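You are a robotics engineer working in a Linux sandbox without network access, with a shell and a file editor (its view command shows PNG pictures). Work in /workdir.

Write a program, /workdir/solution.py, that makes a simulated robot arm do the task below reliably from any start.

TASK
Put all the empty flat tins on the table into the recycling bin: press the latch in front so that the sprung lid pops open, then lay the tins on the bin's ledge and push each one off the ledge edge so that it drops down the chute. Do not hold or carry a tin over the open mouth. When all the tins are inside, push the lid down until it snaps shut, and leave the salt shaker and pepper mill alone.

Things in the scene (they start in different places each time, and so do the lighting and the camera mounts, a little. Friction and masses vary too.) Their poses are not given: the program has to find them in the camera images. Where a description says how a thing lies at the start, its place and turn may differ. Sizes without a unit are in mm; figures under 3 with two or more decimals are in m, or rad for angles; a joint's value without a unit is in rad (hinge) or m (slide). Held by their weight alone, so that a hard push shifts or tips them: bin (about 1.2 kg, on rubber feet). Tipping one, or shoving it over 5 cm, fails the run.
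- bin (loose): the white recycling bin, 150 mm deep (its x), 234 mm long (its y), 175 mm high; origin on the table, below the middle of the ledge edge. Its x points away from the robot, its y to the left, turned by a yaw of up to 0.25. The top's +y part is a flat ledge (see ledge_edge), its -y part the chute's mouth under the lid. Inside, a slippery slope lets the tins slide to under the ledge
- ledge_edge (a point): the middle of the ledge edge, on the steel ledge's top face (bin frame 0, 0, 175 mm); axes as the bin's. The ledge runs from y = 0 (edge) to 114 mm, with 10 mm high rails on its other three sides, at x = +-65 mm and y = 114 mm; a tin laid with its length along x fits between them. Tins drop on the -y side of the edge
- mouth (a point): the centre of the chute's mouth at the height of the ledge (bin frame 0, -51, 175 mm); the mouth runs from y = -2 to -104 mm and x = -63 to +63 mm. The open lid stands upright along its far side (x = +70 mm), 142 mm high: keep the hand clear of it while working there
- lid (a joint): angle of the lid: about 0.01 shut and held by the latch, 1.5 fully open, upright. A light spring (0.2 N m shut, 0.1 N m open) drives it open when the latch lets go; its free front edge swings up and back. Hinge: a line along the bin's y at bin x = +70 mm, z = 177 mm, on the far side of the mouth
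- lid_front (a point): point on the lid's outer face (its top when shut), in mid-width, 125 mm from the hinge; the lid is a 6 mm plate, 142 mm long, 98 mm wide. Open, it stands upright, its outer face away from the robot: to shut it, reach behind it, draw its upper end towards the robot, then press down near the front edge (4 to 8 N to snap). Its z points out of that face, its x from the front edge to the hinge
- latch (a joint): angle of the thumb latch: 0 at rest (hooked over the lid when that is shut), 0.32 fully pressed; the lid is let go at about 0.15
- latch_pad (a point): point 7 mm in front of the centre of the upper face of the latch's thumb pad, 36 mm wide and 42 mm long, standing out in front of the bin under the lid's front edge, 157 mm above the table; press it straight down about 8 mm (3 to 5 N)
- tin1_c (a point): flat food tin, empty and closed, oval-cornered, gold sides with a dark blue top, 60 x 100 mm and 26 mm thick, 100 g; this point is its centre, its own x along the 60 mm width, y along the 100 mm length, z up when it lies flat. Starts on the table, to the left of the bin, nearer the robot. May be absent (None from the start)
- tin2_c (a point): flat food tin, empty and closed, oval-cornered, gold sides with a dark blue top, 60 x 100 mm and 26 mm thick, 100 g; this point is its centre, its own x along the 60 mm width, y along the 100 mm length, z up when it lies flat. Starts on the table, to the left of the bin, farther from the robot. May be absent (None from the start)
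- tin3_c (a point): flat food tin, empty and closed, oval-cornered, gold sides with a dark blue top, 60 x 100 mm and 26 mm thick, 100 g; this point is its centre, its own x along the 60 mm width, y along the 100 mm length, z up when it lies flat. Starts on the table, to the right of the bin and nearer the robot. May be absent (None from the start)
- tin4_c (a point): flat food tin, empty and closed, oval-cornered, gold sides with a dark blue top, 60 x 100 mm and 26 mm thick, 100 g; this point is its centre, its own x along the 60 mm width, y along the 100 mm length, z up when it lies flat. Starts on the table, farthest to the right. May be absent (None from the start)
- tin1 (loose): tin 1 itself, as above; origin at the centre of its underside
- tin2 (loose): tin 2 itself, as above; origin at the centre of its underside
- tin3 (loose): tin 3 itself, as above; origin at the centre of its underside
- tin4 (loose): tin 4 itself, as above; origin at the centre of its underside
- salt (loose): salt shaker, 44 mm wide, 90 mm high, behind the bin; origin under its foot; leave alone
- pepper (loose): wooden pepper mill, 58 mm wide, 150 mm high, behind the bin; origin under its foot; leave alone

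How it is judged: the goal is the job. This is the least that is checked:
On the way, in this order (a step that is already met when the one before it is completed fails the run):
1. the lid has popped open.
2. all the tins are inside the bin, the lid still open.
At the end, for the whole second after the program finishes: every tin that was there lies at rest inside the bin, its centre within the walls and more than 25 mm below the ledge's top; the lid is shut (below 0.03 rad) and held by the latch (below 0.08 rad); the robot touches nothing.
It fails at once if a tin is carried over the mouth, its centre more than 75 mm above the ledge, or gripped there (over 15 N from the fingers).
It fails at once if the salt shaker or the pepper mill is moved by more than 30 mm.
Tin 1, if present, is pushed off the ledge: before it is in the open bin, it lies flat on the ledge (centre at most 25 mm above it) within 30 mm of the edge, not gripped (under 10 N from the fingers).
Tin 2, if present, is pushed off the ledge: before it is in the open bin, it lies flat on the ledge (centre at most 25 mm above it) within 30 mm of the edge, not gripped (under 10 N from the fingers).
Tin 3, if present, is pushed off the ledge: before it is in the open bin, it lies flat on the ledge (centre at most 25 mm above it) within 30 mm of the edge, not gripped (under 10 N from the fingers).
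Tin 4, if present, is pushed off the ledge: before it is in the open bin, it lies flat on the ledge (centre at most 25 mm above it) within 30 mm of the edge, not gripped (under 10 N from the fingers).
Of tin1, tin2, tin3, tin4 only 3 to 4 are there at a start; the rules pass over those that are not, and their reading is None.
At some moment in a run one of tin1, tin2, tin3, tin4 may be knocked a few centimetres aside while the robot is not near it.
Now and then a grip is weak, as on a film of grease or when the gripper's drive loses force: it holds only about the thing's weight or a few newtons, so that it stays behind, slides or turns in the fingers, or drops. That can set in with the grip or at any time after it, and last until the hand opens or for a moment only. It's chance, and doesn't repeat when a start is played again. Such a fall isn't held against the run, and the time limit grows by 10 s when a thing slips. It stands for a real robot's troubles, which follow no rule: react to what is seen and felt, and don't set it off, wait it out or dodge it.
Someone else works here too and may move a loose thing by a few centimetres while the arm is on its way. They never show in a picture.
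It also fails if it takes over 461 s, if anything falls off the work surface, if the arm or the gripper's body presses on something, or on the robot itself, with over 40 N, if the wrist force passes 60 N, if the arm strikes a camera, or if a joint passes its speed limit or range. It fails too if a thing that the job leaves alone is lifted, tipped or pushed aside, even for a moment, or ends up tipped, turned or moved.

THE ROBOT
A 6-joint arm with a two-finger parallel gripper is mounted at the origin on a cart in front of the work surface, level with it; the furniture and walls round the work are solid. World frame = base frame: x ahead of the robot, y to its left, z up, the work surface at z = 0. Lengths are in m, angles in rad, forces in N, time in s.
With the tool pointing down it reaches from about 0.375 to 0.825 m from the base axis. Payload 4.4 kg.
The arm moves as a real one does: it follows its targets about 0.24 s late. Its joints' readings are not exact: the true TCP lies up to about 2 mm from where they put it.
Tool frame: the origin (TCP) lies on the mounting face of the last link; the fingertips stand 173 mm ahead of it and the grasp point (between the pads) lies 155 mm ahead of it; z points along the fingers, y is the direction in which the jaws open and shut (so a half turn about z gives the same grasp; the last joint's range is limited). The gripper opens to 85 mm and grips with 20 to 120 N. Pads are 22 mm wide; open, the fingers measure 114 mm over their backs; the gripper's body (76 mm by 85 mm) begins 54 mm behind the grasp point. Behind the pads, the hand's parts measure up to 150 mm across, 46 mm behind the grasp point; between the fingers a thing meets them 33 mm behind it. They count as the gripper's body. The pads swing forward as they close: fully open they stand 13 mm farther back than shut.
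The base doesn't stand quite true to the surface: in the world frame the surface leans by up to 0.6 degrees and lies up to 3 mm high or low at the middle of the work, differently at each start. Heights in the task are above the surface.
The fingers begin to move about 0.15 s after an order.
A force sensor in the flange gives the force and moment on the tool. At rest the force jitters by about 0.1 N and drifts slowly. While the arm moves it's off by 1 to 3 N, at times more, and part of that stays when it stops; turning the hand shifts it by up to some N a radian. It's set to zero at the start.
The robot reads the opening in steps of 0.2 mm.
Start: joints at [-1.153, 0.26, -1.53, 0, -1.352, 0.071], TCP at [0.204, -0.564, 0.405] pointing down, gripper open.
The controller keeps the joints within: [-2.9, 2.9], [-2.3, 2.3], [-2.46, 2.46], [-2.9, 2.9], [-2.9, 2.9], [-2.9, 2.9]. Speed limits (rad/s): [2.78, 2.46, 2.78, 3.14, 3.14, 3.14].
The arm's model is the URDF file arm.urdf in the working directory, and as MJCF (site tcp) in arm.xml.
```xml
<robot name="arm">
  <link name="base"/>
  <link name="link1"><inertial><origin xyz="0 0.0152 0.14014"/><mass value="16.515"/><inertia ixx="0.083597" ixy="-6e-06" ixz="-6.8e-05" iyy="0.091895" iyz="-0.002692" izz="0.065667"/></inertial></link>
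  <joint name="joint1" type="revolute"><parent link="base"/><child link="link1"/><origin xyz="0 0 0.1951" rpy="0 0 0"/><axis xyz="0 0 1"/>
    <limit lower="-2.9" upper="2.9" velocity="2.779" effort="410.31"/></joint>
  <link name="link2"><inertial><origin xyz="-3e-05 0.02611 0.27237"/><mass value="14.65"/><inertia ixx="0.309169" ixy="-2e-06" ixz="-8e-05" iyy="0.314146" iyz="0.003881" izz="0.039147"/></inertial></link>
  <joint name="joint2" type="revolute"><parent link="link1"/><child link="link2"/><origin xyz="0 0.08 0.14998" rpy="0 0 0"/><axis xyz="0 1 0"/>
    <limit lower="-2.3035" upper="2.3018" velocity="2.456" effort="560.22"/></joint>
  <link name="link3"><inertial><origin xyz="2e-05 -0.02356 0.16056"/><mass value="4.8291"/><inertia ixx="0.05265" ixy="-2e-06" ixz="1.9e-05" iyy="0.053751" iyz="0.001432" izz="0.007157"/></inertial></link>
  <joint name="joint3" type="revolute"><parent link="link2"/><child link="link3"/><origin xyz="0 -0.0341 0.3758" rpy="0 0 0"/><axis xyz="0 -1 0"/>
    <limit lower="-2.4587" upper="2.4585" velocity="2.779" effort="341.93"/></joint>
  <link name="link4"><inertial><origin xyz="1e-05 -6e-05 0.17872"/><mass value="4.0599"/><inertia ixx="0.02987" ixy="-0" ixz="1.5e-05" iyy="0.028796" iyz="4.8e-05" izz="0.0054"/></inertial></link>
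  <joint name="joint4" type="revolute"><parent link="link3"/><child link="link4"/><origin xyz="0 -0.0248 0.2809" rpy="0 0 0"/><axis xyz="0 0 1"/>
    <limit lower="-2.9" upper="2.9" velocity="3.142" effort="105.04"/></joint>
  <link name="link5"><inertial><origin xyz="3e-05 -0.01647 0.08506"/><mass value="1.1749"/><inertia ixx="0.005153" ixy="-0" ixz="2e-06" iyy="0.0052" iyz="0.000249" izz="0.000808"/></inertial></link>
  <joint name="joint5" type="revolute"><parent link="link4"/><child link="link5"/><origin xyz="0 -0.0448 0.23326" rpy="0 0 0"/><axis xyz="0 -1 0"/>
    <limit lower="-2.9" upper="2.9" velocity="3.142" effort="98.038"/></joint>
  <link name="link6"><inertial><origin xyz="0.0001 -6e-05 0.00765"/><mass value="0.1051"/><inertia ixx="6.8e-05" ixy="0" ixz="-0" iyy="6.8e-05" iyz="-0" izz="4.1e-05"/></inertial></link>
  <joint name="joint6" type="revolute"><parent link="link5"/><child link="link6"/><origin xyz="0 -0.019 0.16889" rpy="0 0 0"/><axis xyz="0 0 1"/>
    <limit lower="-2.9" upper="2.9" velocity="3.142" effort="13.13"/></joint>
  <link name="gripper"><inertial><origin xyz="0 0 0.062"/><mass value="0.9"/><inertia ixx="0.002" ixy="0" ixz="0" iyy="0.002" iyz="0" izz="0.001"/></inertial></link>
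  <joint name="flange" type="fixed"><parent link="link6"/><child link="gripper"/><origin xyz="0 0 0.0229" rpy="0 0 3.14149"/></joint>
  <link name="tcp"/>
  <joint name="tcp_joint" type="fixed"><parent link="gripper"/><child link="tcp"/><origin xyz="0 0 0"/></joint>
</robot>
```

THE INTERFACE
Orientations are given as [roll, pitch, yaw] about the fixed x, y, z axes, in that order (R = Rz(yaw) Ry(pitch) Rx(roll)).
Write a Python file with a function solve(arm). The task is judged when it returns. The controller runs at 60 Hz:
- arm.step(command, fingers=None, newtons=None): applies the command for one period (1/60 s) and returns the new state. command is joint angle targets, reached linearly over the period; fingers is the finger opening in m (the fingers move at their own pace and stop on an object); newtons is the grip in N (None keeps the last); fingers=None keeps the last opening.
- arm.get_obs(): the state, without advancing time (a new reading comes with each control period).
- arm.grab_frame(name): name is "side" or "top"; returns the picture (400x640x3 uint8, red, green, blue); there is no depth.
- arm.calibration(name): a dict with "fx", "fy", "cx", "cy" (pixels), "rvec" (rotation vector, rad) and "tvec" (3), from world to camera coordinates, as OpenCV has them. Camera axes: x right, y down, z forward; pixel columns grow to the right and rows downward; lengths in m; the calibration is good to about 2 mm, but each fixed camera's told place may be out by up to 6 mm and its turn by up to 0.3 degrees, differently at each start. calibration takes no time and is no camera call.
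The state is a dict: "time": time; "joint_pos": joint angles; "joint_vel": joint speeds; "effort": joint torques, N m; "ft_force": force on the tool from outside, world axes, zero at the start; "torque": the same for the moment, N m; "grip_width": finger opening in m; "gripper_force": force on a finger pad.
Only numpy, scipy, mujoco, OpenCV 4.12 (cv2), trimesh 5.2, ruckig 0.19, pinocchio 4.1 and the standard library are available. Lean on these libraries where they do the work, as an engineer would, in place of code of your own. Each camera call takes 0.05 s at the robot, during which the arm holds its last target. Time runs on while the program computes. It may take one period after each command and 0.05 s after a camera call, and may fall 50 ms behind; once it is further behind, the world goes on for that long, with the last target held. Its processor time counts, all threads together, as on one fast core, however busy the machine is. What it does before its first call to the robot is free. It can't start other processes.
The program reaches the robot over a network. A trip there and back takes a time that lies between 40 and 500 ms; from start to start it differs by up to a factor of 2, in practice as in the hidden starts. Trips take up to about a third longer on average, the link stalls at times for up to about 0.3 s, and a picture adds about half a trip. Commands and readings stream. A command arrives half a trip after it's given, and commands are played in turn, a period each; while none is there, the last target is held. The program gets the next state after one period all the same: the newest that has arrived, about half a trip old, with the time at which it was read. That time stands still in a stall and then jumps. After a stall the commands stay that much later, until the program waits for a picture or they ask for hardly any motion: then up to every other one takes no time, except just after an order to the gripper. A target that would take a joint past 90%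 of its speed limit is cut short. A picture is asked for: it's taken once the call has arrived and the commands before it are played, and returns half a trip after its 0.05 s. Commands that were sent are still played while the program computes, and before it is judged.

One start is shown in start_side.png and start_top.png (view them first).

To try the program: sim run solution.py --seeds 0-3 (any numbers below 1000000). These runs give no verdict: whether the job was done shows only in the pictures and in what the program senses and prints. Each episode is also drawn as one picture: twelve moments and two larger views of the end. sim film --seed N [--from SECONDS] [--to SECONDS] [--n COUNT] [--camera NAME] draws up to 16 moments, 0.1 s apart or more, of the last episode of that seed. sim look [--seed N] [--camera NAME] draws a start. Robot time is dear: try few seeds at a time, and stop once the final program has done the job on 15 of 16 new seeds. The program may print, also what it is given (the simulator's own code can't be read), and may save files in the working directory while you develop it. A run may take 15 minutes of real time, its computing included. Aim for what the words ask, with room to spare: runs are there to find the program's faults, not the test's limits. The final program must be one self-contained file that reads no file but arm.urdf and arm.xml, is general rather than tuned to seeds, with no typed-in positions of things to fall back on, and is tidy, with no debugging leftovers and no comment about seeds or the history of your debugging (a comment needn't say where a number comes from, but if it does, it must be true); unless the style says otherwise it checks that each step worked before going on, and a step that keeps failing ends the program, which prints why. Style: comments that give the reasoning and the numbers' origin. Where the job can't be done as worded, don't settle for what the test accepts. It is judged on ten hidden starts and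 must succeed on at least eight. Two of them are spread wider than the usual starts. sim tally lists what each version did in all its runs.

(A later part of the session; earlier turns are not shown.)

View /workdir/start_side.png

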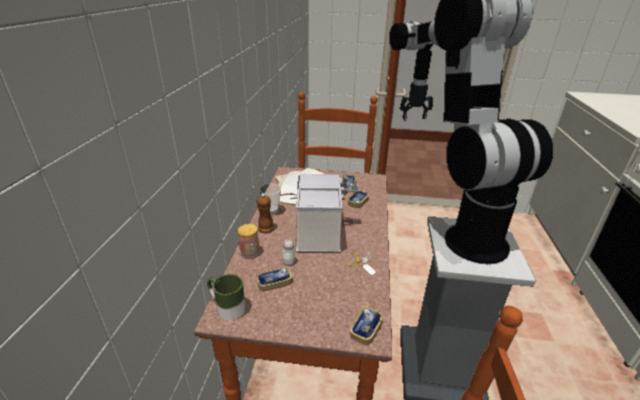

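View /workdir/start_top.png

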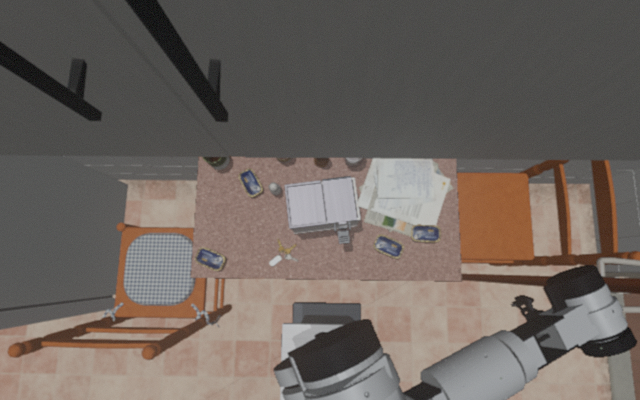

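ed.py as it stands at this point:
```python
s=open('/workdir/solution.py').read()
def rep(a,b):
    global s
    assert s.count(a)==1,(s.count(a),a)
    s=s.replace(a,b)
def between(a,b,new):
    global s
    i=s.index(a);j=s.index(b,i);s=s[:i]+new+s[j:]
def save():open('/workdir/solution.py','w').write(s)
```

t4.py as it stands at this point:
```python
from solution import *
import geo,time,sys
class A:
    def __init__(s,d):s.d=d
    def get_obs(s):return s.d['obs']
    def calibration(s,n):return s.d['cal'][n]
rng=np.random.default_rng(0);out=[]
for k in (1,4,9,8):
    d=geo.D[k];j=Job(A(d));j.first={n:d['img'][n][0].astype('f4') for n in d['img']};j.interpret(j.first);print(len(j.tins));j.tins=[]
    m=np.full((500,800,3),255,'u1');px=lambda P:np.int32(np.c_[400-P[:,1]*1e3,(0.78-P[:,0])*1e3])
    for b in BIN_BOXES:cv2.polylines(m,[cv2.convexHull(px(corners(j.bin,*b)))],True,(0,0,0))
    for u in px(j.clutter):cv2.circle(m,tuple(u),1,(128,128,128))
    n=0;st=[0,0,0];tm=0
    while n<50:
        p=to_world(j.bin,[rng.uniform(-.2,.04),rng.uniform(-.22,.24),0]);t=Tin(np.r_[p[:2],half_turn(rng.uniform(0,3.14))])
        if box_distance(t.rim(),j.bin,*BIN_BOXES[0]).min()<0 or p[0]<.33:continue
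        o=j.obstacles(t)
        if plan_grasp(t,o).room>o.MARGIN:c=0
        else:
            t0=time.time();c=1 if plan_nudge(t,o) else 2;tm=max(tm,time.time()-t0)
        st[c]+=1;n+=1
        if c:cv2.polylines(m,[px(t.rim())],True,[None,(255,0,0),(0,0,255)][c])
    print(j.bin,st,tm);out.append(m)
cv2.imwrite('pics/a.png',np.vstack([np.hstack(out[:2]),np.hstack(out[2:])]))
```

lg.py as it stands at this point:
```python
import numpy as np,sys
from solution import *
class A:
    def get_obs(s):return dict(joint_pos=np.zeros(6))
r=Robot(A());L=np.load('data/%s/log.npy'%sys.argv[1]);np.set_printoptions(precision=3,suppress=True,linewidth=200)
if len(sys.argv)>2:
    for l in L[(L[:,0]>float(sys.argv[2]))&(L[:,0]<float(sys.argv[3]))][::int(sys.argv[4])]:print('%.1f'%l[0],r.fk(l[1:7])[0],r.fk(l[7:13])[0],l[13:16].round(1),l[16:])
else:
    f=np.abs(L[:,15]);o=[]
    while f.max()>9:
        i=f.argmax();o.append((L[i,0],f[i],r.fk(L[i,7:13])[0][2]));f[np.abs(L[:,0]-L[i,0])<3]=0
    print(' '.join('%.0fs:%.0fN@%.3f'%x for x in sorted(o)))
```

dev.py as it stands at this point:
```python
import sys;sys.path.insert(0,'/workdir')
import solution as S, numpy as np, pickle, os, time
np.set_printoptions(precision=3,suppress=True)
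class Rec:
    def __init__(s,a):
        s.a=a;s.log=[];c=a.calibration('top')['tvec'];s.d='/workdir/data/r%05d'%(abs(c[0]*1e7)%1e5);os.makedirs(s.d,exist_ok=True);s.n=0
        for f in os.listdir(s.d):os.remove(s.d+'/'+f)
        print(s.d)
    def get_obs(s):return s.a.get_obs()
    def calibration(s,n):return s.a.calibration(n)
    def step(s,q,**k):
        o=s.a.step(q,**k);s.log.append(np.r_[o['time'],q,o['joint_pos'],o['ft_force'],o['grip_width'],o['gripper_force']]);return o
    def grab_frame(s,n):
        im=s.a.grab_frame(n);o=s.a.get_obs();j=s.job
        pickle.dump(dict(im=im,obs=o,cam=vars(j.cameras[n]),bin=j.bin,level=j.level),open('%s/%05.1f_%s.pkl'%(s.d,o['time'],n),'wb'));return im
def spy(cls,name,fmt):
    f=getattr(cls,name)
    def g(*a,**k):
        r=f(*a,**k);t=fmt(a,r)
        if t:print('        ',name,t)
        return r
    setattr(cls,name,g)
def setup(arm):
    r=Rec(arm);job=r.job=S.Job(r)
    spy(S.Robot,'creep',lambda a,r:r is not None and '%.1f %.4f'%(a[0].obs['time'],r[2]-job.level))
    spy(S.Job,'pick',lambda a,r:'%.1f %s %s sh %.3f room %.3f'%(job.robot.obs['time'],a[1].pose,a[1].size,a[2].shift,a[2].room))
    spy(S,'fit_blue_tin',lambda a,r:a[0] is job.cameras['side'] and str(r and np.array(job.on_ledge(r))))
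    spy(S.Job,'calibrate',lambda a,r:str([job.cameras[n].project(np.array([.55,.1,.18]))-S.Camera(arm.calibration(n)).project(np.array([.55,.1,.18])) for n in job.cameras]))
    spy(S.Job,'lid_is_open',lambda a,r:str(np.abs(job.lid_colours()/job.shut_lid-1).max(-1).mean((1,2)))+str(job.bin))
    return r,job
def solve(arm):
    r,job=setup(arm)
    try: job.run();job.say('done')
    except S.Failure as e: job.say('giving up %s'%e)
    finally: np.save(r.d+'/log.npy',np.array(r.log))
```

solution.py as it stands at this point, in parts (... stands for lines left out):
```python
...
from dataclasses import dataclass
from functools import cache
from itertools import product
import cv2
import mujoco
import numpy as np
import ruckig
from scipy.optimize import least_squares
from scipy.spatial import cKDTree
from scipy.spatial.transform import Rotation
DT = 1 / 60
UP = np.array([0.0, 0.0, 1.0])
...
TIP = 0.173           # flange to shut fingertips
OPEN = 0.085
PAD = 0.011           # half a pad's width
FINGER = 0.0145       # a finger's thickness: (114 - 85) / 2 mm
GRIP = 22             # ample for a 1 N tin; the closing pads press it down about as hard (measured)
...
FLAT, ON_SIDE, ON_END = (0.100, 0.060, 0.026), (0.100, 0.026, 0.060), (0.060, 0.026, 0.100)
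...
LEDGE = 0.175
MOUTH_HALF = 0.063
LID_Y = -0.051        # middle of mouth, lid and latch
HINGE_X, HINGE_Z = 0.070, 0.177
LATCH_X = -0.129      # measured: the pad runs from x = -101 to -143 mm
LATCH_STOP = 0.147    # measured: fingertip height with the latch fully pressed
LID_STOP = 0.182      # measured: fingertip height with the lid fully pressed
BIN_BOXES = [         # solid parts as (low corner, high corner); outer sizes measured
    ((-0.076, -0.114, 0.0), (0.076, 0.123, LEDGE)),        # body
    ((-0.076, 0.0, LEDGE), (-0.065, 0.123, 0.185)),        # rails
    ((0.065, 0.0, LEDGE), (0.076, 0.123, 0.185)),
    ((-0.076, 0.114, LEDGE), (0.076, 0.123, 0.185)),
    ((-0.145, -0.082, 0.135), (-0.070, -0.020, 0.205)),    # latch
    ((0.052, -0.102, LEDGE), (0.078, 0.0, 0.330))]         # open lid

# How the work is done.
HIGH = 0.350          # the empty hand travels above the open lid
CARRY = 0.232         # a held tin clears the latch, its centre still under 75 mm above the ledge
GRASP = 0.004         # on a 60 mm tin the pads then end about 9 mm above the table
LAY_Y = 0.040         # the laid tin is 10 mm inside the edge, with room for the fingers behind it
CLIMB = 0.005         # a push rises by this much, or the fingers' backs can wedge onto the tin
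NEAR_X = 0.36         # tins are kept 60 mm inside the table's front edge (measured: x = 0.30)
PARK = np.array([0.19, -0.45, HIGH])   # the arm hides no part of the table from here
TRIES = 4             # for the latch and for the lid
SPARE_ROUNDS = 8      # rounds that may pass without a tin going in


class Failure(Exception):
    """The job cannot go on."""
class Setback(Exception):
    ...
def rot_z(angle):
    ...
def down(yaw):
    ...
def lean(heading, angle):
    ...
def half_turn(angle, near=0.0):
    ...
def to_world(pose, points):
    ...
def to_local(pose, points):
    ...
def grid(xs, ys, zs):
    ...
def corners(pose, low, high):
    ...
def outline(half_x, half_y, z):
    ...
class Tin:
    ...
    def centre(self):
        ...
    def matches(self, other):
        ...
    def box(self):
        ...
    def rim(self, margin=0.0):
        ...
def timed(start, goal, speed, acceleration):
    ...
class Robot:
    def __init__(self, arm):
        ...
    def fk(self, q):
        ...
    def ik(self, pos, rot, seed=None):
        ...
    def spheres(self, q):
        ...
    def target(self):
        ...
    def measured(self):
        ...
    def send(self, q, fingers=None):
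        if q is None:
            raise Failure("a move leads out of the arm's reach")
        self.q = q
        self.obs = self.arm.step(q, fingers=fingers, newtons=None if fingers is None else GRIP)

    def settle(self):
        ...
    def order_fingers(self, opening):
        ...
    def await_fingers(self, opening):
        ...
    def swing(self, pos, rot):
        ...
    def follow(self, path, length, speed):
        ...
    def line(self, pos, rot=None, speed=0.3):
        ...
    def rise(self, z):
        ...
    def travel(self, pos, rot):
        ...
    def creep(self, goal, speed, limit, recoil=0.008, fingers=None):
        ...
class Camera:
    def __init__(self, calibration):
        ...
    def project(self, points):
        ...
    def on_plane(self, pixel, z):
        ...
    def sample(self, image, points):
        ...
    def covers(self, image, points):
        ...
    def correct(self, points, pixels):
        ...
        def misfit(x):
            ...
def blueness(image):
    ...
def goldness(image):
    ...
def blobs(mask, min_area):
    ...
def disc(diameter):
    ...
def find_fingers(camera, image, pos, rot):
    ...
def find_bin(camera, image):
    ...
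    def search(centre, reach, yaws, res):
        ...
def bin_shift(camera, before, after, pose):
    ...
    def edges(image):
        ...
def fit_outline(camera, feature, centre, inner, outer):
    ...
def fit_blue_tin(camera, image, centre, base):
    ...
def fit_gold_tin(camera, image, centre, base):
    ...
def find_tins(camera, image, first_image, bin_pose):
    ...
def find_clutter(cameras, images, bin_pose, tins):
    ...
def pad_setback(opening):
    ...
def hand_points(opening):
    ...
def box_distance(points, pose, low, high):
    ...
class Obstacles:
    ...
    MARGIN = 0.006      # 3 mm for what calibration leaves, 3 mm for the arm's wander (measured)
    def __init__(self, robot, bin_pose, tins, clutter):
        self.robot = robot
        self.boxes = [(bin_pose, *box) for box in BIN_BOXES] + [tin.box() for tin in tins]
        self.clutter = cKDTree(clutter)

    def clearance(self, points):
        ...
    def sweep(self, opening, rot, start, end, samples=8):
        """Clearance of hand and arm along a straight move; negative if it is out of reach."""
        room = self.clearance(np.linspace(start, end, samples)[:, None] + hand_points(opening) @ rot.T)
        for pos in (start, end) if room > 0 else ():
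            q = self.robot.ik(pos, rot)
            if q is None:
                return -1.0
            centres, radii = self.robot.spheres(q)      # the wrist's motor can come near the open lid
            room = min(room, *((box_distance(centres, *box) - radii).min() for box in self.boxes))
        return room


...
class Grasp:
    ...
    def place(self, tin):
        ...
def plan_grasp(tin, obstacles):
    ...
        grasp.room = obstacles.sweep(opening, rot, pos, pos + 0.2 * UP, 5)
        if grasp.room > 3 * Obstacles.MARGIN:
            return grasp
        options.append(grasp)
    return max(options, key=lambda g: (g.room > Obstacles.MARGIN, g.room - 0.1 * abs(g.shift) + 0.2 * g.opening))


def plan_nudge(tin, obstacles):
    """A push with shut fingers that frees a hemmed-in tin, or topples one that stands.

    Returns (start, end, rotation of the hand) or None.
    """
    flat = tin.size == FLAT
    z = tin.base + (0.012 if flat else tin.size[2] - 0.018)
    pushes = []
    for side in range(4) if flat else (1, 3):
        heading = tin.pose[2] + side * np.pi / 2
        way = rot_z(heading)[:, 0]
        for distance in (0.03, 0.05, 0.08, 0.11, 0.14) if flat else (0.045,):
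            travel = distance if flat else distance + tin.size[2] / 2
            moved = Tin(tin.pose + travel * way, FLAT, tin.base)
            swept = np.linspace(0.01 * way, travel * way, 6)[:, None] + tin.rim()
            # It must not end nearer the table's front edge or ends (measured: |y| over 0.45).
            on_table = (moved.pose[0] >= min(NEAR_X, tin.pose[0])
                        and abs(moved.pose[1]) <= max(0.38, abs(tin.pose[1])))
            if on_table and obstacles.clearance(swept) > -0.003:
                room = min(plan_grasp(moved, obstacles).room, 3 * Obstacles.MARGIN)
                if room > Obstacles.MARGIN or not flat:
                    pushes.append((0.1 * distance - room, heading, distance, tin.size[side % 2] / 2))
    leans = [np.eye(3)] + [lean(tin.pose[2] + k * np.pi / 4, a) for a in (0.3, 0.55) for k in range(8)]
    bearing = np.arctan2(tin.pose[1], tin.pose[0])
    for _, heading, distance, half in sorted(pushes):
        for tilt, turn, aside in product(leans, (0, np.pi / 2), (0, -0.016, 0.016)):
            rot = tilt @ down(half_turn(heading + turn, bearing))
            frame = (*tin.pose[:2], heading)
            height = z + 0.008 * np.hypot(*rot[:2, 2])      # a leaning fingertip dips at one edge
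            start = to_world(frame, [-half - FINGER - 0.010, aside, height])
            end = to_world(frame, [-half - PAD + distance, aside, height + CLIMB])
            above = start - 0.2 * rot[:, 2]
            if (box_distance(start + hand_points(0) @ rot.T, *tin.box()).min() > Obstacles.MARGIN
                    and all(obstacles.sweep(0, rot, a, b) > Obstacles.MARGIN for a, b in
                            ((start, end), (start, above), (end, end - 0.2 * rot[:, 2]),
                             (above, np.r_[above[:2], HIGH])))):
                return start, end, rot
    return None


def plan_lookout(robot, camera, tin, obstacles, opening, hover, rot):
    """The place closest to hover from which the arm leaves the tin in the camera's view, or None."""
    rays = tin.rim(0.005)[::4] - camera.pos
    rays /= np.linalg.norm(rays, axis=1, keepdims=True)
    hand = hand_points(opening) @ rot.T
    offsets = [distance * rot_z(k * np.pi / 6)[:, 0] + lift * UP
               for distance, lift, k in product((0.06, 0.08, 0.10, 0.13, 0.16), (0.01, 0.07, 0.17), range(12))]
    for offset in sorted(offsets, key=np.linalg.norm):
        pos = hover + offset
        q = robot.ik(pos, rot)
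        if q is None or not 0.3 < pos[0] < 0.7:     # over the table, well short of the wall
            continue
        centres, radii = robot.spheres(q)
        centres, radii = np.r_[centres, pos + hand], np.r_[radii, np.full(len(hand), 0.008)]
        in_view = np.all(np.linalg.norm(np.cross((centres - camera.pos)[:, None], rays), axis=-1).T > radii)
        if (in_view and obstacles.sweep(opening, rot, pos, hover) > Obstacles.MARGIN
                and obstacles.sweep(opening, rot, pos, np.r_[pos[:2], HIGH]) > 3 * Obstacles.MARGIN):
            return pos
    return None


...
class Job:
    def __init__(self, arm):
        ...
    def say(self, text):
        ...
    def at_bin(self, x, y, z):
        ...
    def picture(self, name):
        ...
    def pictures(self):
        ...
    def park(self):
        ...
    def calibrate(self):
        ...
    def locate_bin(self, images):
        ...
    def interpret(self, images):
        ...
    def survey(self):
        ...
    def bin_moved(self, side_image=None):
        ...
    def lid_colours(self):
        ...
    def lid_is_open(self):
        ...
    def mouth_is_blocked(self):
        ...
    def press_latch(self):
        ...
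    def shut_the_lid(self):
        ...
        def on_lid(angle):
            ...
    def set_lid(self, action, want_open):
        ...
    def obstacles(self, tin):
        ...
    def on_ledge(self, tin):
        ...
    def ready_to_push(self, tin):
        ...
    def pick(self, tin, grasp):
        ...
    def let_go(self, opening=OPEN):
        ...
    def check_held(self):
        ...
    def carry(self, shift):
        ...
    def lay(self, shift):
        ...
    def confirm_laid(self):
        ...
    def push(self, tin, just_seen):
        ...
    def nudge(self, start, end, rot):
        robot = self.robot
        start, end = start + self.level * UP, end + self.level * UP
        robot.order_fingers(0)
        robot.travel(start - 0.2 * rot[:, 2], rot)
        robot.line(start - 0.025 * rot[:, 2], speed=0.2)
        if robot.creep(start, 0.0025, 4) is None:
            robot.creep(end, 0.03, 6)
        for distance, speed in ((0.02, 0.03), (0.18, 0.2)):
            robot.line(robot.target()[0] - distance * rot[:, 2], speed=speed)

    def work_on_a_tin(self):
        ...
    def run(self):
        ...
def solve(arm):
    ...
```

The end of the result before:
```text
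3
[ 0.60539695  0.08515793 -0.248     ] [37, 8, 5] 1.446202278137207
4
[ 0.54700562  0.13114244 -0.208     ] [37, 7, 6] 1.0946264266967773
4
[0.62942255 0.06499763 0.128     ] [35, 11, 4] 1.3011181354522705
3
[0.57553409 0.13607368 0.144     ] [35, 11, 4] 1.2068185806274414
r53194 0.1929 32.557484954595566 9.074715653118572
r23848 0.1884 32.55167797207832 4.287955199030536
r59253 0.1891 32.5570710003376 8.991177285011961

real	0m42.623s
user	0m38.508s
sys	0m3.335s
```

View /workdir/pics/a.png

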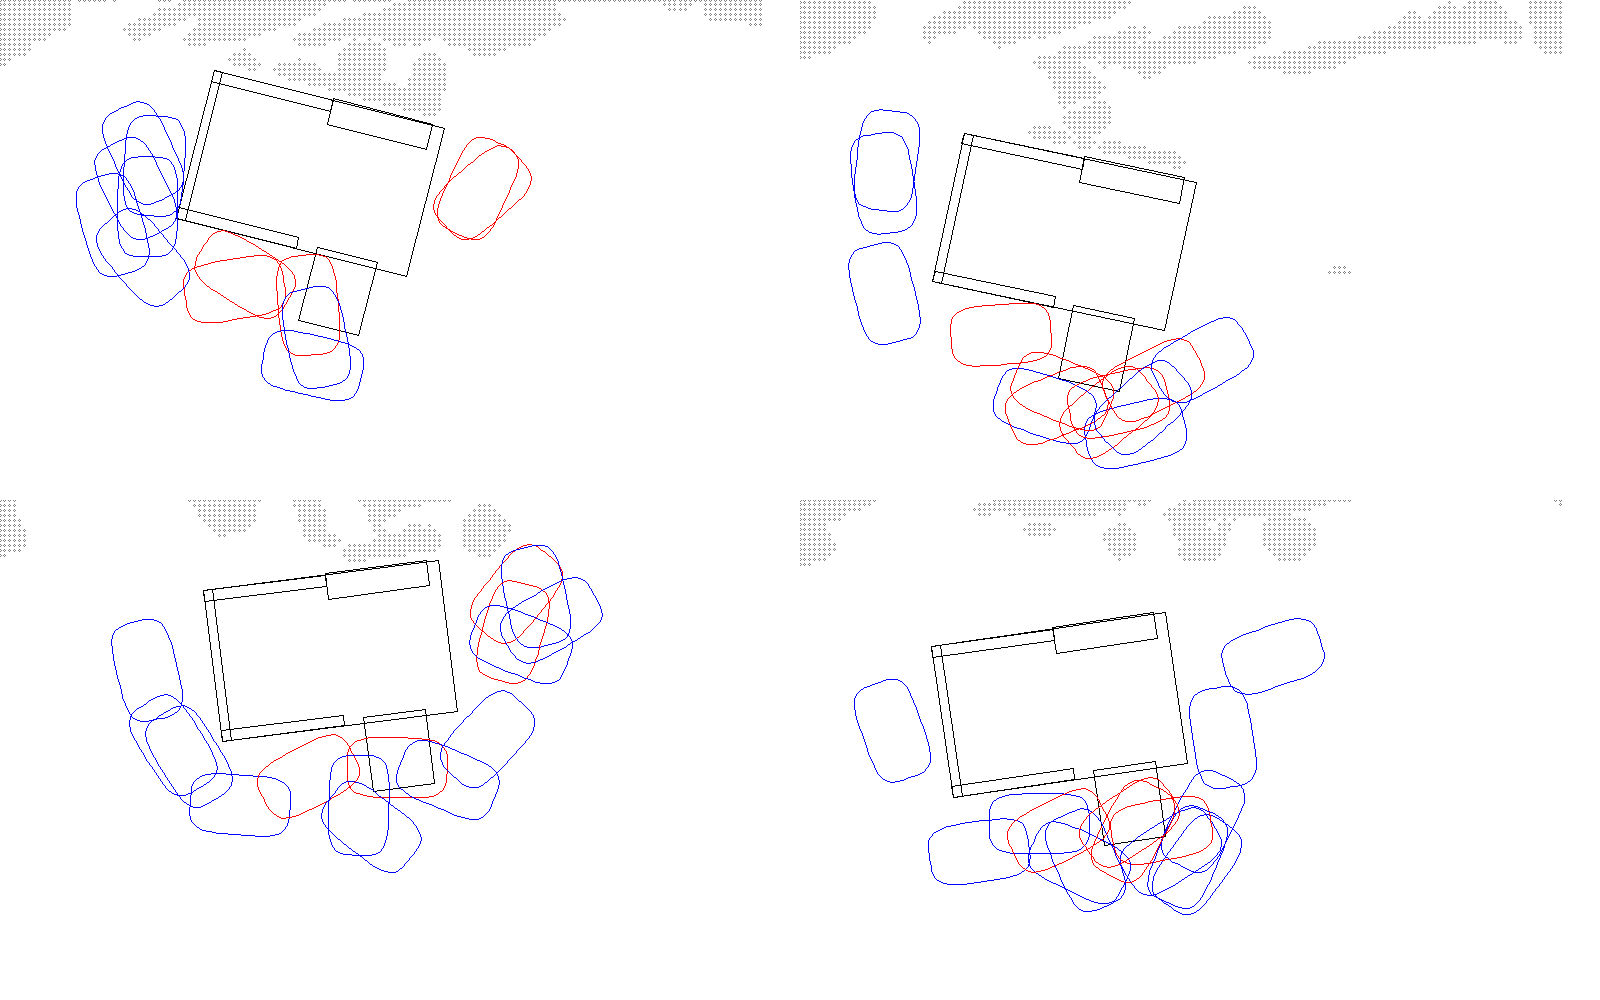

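```bash
cd /workdir; python - <<'E'
from ed import *
between("def plan_nudge(","def plan_lookout(",'''def plan_nudge(tin, obstacles):
    """A push with shut fingers that frees a hemmed-in tin, or topples one that stands.

    Returns (start, end, rotation of the hand) or None.
    """
    flat = tin.size == FLAT
    z = tin.base + (0.012 if flat else tin.size[2] - 0.018)
    # A tin follows best when pushed square on a face; second best is along the bin's walls.
    headings = [(0.0, tin.pose[2] + k * np.pi / 2) for k in (range(4) if flat else (1, 3))]
    headings += [(0.01, obstacles.bin_pose[2] + k * np.pi / 2) for k in (1, 2, 3) if flat]
    room_now = plan_grasp(tin, obstacles).room if flat else -np.inf
    pushes = []
    for (cost, heading), distance in product(headings, (0.03, 0.05, 0.08, 0.11, 0.15) if flat else (0.045,)):
        travel = (distance if flat else distance + tin.size[2] / 2) * rot_z(heading)[:, 0]
        moved = Tin(tin.pose + travel, FLAT, tin.base)
        # It must not end up close to the table's front edge or ends (measured: |y| over 0.45).
        on_table = (moved.pose[0] >= min(NEAR_X, tin.pose[0]) - 0.015
                    and abs(moved.pose[1]) <= max(0.38, abs(tin.pose[1])))
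        if on_table and obstacles.clearance(np.linspace(travel / 6, travel, 6)[:, None] + tin.rim()) > -0.003:
            room = min(plan_grasp(moved, obstacles).room, 3 * Obstacles.MARGIN)
            if room > min(Obstacles.MARGIN, room_now + 0.012):      # free, or at least a step on the way
                pushes.append((cost + 0.1 * distance - room + (room < Obstacles.MARGIN), heading, distance))
    leans = [np.eye(3)] + [lean(obstacles.bin_pose[2] + k * np.pi / 4, angle)
                           for angle in (0.25, 0.45, 0.7) for k in range(8)]
    bearing = np.arctan2(tin.pose[1], tin.pose[0])
    for _, heading, distance in sorted(pushes)[:12]:
        frame = (*tin.pose[:2], heading)
        rim = to_local(frame, tin.rim())
        for tilt, turn, aside in product(leans, (0, np.pi / 2), (0, -0.016, 0.016)):
            rot = tilt @ down(half_turn(heading + turn, bearing))
            height = z + 0.008 * np.hypot(*rot[:2, 2])      # a leaning fingertip dips at one edge
            touch = rim[np.abs(rim[:, 1] - aside) < FINGER, 0].min() - FINGER
            overhang = 0.014 * max(0, -rot[:, 2] @ rot_z(heading)[:, 0])    # when leaning over the tin
            start = to_world(frame, [touch - overhang - 0.010, aside, height])
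            end = to_world(frame, [touch - overhang + distance, aside, height + CLIMB])
            above = start - NUDGE_APPROACH * rot[:, 2]
            moves = ((start, end), (start, above), (end, end - NUDGE_APPROACH * rot[:, 2]),
                     (above, np.r_[above[:2], HIGH]))
            if (box_distance(start + hand_points(0) @ rot.T, tin.pose, *tin.core()).min() > Obstacles.MARGIN
                    and all(obstacles.sweep(0, rot, a, b, 6) > Obstacles.MARGIN for a, b in moves)):
                return start, end, rot
    return None


''')
rep("box_distance(start + hand_points(0) @ rot.T, tin.pose, *tin.core()).min() > Obstacles.MARGIN","box_distance(start + hand_points(0) @ rot.T, *tin.box()).min() > 0.003")
rep("        self.robot = robot\n","        self.robot, self.bin_pose = robot, bin_pose\n")
rep("NEAR_X = 0.36 ","NUDGE_APPROACH = 0.12  # a leaning hand comes and goes this far along its own axis\nNEAR_X = 0.36 ")
rep("robot.travel(start - 0.2 * rot[:, 2], rot)","robot.travel(start - NUDGE_APPROACH * rot[:, 2], rot)")
rep("((0.02, 0.03), (0.18, 0.2))","((0.02, 0.03), (NUDGE_APPROACH - 0.02, 0.2))")
rep("""            above = start - NUDGE_APPROACH * rot[:, 2]
            moves = ((start, end), (start, above), (end, end - NUDGE_APPROACH * rot[:, 2]),
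                     (above, np.r_[above[:2], HIGH]))
""","""            moves = [(start, end)]
            for pos in (start, end):
                back = pos - NUDGE_APPROACH * rot[:, 2]
                moves += [(pos, back), (back, np.r_[back[:2], HIGH])]
""")
save()
E
time python t4.py
python - <<'E'
import numpy as np
from solution import *
class A:
    def get_obs(s):return dict(joint_pos=np.zeros(6))
r=Robot(A())
for d in 'r53194 r23848 r59253'.split():
    L=np.load('data/%s/log.npy'%d);z=np.array([r.fk(l[1:7])[0][2] for l in L]);zz=np.round(z,4);v,c=np.unique(zz[(z>.184)&(z<.197)],return_counts=True);m=(zz==v[c.argmax()])&(L[:,16]<.002)&(L[:,0]<L[-1,0]-20);print(d,v[c.argmax()],L[m,17].max(),L[m,15].max())
E
```

View /workdir/pics/a.png

```text
3
[ 0.60539695  0.08515793 -0.248     ] [37, 13, 0] 2.5408895015716553
4
[ 0.54700562  0.13114244 -0.208     ] [37, 13, 0] 0.9348053932189941
4
[0.62942255 0.06499763 0.128     ] [35, 13, 2] 3.0144331455230713
3
[0.57553409 0.13607368 0.144     ] [35, 13, 2] 3.732553720474243
r53194 0.1929 0.7785388268530369 2.361098012189597
r23848 0.1884 0.4177341749891639 2.3505200008772333
r59253 0.1891 2.150057771941647 6.507281742625816

real	1m11.242s
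user	1m8.815s
sys	0m1.470s
```

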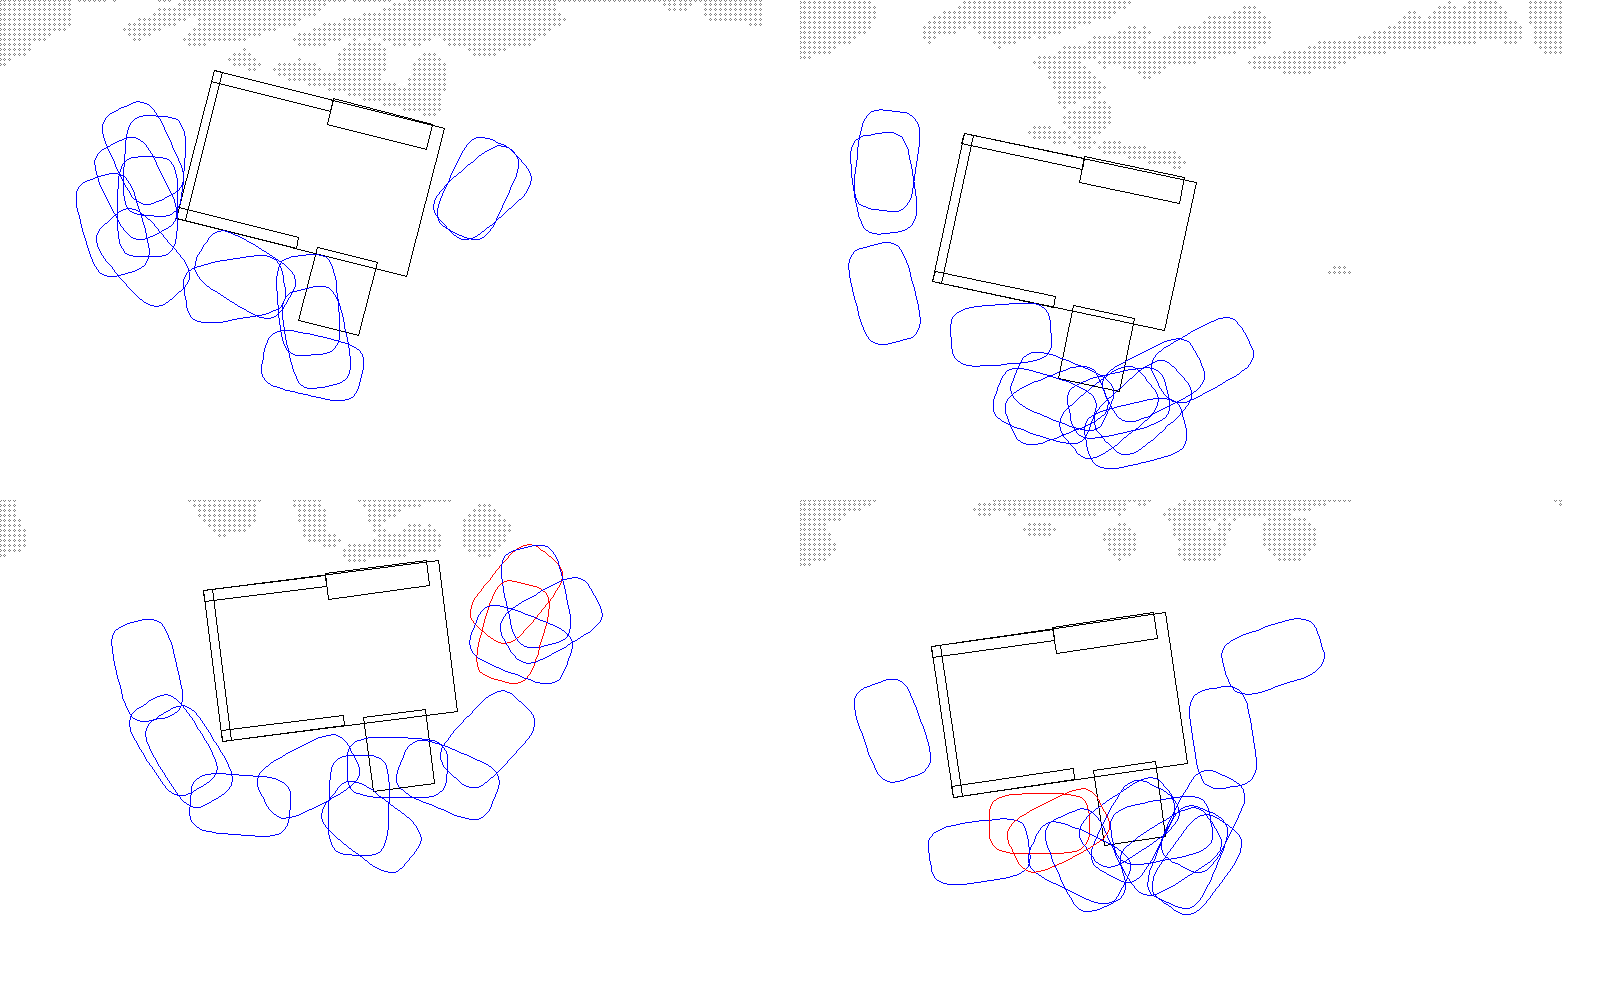

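```bash
cd /workdir; python - <<'E'
from ed import *
rep("""            if q is None:
                return -1.0
            centres, radii = self.robot.spheres(q)      # the wrist's motor can come near the open lid
            room = min(room, *(""","""            if q is None or not 0.4 < -q[4] < 2.2:      # the wrist neither straight nor folded
                return -1.0
            centres, radii = self.robot.spheres(q)      # the wrist's motor can come near the open lid
            room = min(room, WALL_X - (centres[:, 0] + radii).max(),
                       *(""")
rep("PARK = np.array","WALL_X = 0.81         # measured: the table ends at the wall, x = 0.82\nPARK = np.array")
save()
E
python - <<'E'
from solution import *
class A:
    def get_obs(s):return dict(joint_pos=np.zeros(6))
r=Robot(A());qp=r.ik(PARK,down(np.arctan2(PARK[1],PARK[0])));rng=np.random.default_rng(0)
for a in (0,.25,.45,.7):
    lo=[]
    for i in range(150):
        p=np.array([rng.uniform(.33,.74),rng.uniform(-.2,.5),HIGH]);R=lean(rng.uniform(0,6.3),a)@down(np.arctan2(p[1],p[0])+rng.uniform(-1.6,1.6));q=r.ik(p,R)
        if q is None or not .4<-q[4]<2.2:continue
        lo.append(min(r.fk(qp+(q-qp)*u)[0][2] for u in np.linspace(0,1,20)))
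    print(a,len(lo),min(lo))
E
cat > fault.py <<'E'
import sys;sys.path.insert(0,'/workdir')
import dev,solution as S,numpy as np
def solve(arm):
    r,job=dev.setup(arm);orig=S.Job.carry;n=[0]
    A=['front','rail'];B=['flip','side']
    def carry(self,shift):
        todo=job.__dict__.setdefault('todo',list(A if job.bin[2]<0 else B));R=self.robot
        if not todo:return orig(self,shift)
        k=todo.pop(0);self.say('INJECT '+k)
        if k in A:
            R.line(self.at_bin(-.18,.06,S.CARRY),S.down(self.bin[2]));R.line(self.at_bin(-.11 if k=='front' else -.04,.06,S.CARRY));R.settle();self.let_go()
        else:
            R.rise(.3);rot=S.lean(np.pi/2,1.72)@S.down(np.pi/2) if k=='flip' else S.lean(np.pi/2,1.45)@S.down(0)
            R.swing(np.array([.42,-.22,.3]),rot);R.line(np.array([.42,-.22,.16 if k=='flip' else .11]));R.settle();self.let_go()
            R.line(np.array([.42,-.29,.13 if k=='side' else .2]),speed=.5);R.rise(.3)
        raise S.Setback('injected')
    S.Job.carry=carry
    try: job.run();job.say('done')
    except S.Failure as e: job.say('giving up %s'%e)
    finally: np.save(r.d+'/log.npy',np.array(r.log))
E
time sim run fault.py --seeds 6,8
```

```text
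0 148 0.3499990031398559
0.25 141 0.3471391349837843
0.45 135 0.34070362924865716
0.7 118 0.32802459087017066
seed 6: ran (287.37 s, 4.92 s of it while the program computed)
  peaks (forces smoothed over 0.04 s; joint_speed as a share of its limit): {'wrist_N': 23.97, 'joint_speed': 0.43}; upsets: ['tin2 knocked at 20.4 s']
  printed:
    /workdir/data/r81083
      14.5 s  top camera: fingers seen 3 times
      14.5 s  side camera: fingers seen 2 times
             calibrate [array([ 0.738, -0.393]), array([0.164, 0.257])]
      17.8 s  bin at [ 0.558  0.1   -0.056], 3 tins
             creep 31.6 0.1517
             lid_is_open [0.302 0.378][ 0.557  0.1   -0.064]
      36.2 s  the lid is open
             pick 56.4 [0.529 0.492 1.7  ] (0.1, 0.06, 0.026) sh 0.000 room 0.220
      56.4 s  INJECT front
      61.3 s  injected
      65.9 s  tins left: 3
             pick 84.5 [ 0.384 -0.401 -1.902] (0.1, 0.06, 0.026) sh 0.000 room 0.114
      84.5 s  INJECT rail
      90.2 s  injected
      94.9 s  tins left: 3
             pick 108.0 [ 0.533  0.164 -0.202] (0.1, 0.06, 0.026) sh 0.000 room 0.013
             creep 123.5 0.1842
             fit_blue_tin [-0.002  0.05   0.022]
     138.0 s  tins left: 2
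             pick 158.1 [ 0.436 -0.213 -1.742] (0.1, 0.06, 0.026) sh 0.000 room 0.102
             creep 177.1 0.1796
             fit_blue_tin [-0.001  0.049  0.002]
     192.0 s  tins left: 1
             pick 212.1 [0.336 0.292 1.18 ] (0.1, 0.06, 0.026) sh 0.000 room 0.092
             creep 230.9 0.1783
             fit_blue_tin None
     235.3 s  the tin is not seen lying square on the ledge
     240.2 s  tins left: 1
     261.7 s  tins left: 0
             creep 280.5 0.1804
             lid_is_open [0.008 0.007][ 0.557  0.1   -0.064]
     285.0 s  the lid is shut
     285.0 s  done
seed 8: ran (67.76 s, 2.06 s of it while the program computed)
  peaks (forces smoothed over 0.04 s; joint_speed as a share of its limit): {'wrist_N': 17.72, 'joint_speed': 0.43}; upsets: ['tin4 knocked at 16.1 s', 'tin1 was moved 16 mm at 38.9 s']
  printed:
    /workdir/data/r93666
      13.3 s  top camera: fingers seen 3 times
      13.3 s  side camera: fingers seen 2 times
             calibrate [array([ 1.03 , -0.146]), array([ 0.517, -2.276])]
      16.4 s  bin at [0.575 0.14  0.144], 3 tins
             creep 29.5 0.1478
             lid_is_open [0.291 0.327][0.575 0.14  0.144]
      34.0 s  the lid is open
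      40.0 s  the tin was moved
      45.8 s  tins left: 3
             pick 65.4 [0.497 0.44  1.36 ] (0.1, 0.06, 0.026) sh 0.000 room 0.141
      65.4 s  INJECT flip
      66.2 s  giving up [ 0.42 -0.22  0.3 ] is out of the arm's reach
seed 6 drawn, picture: /workdir/pics/film_20_6.png
seed 8 drawn, picture: /workdir/pics/film_20_8.png
2 run

real	6m46.173s
user	0m0.049s
sys	0m0.017s
```

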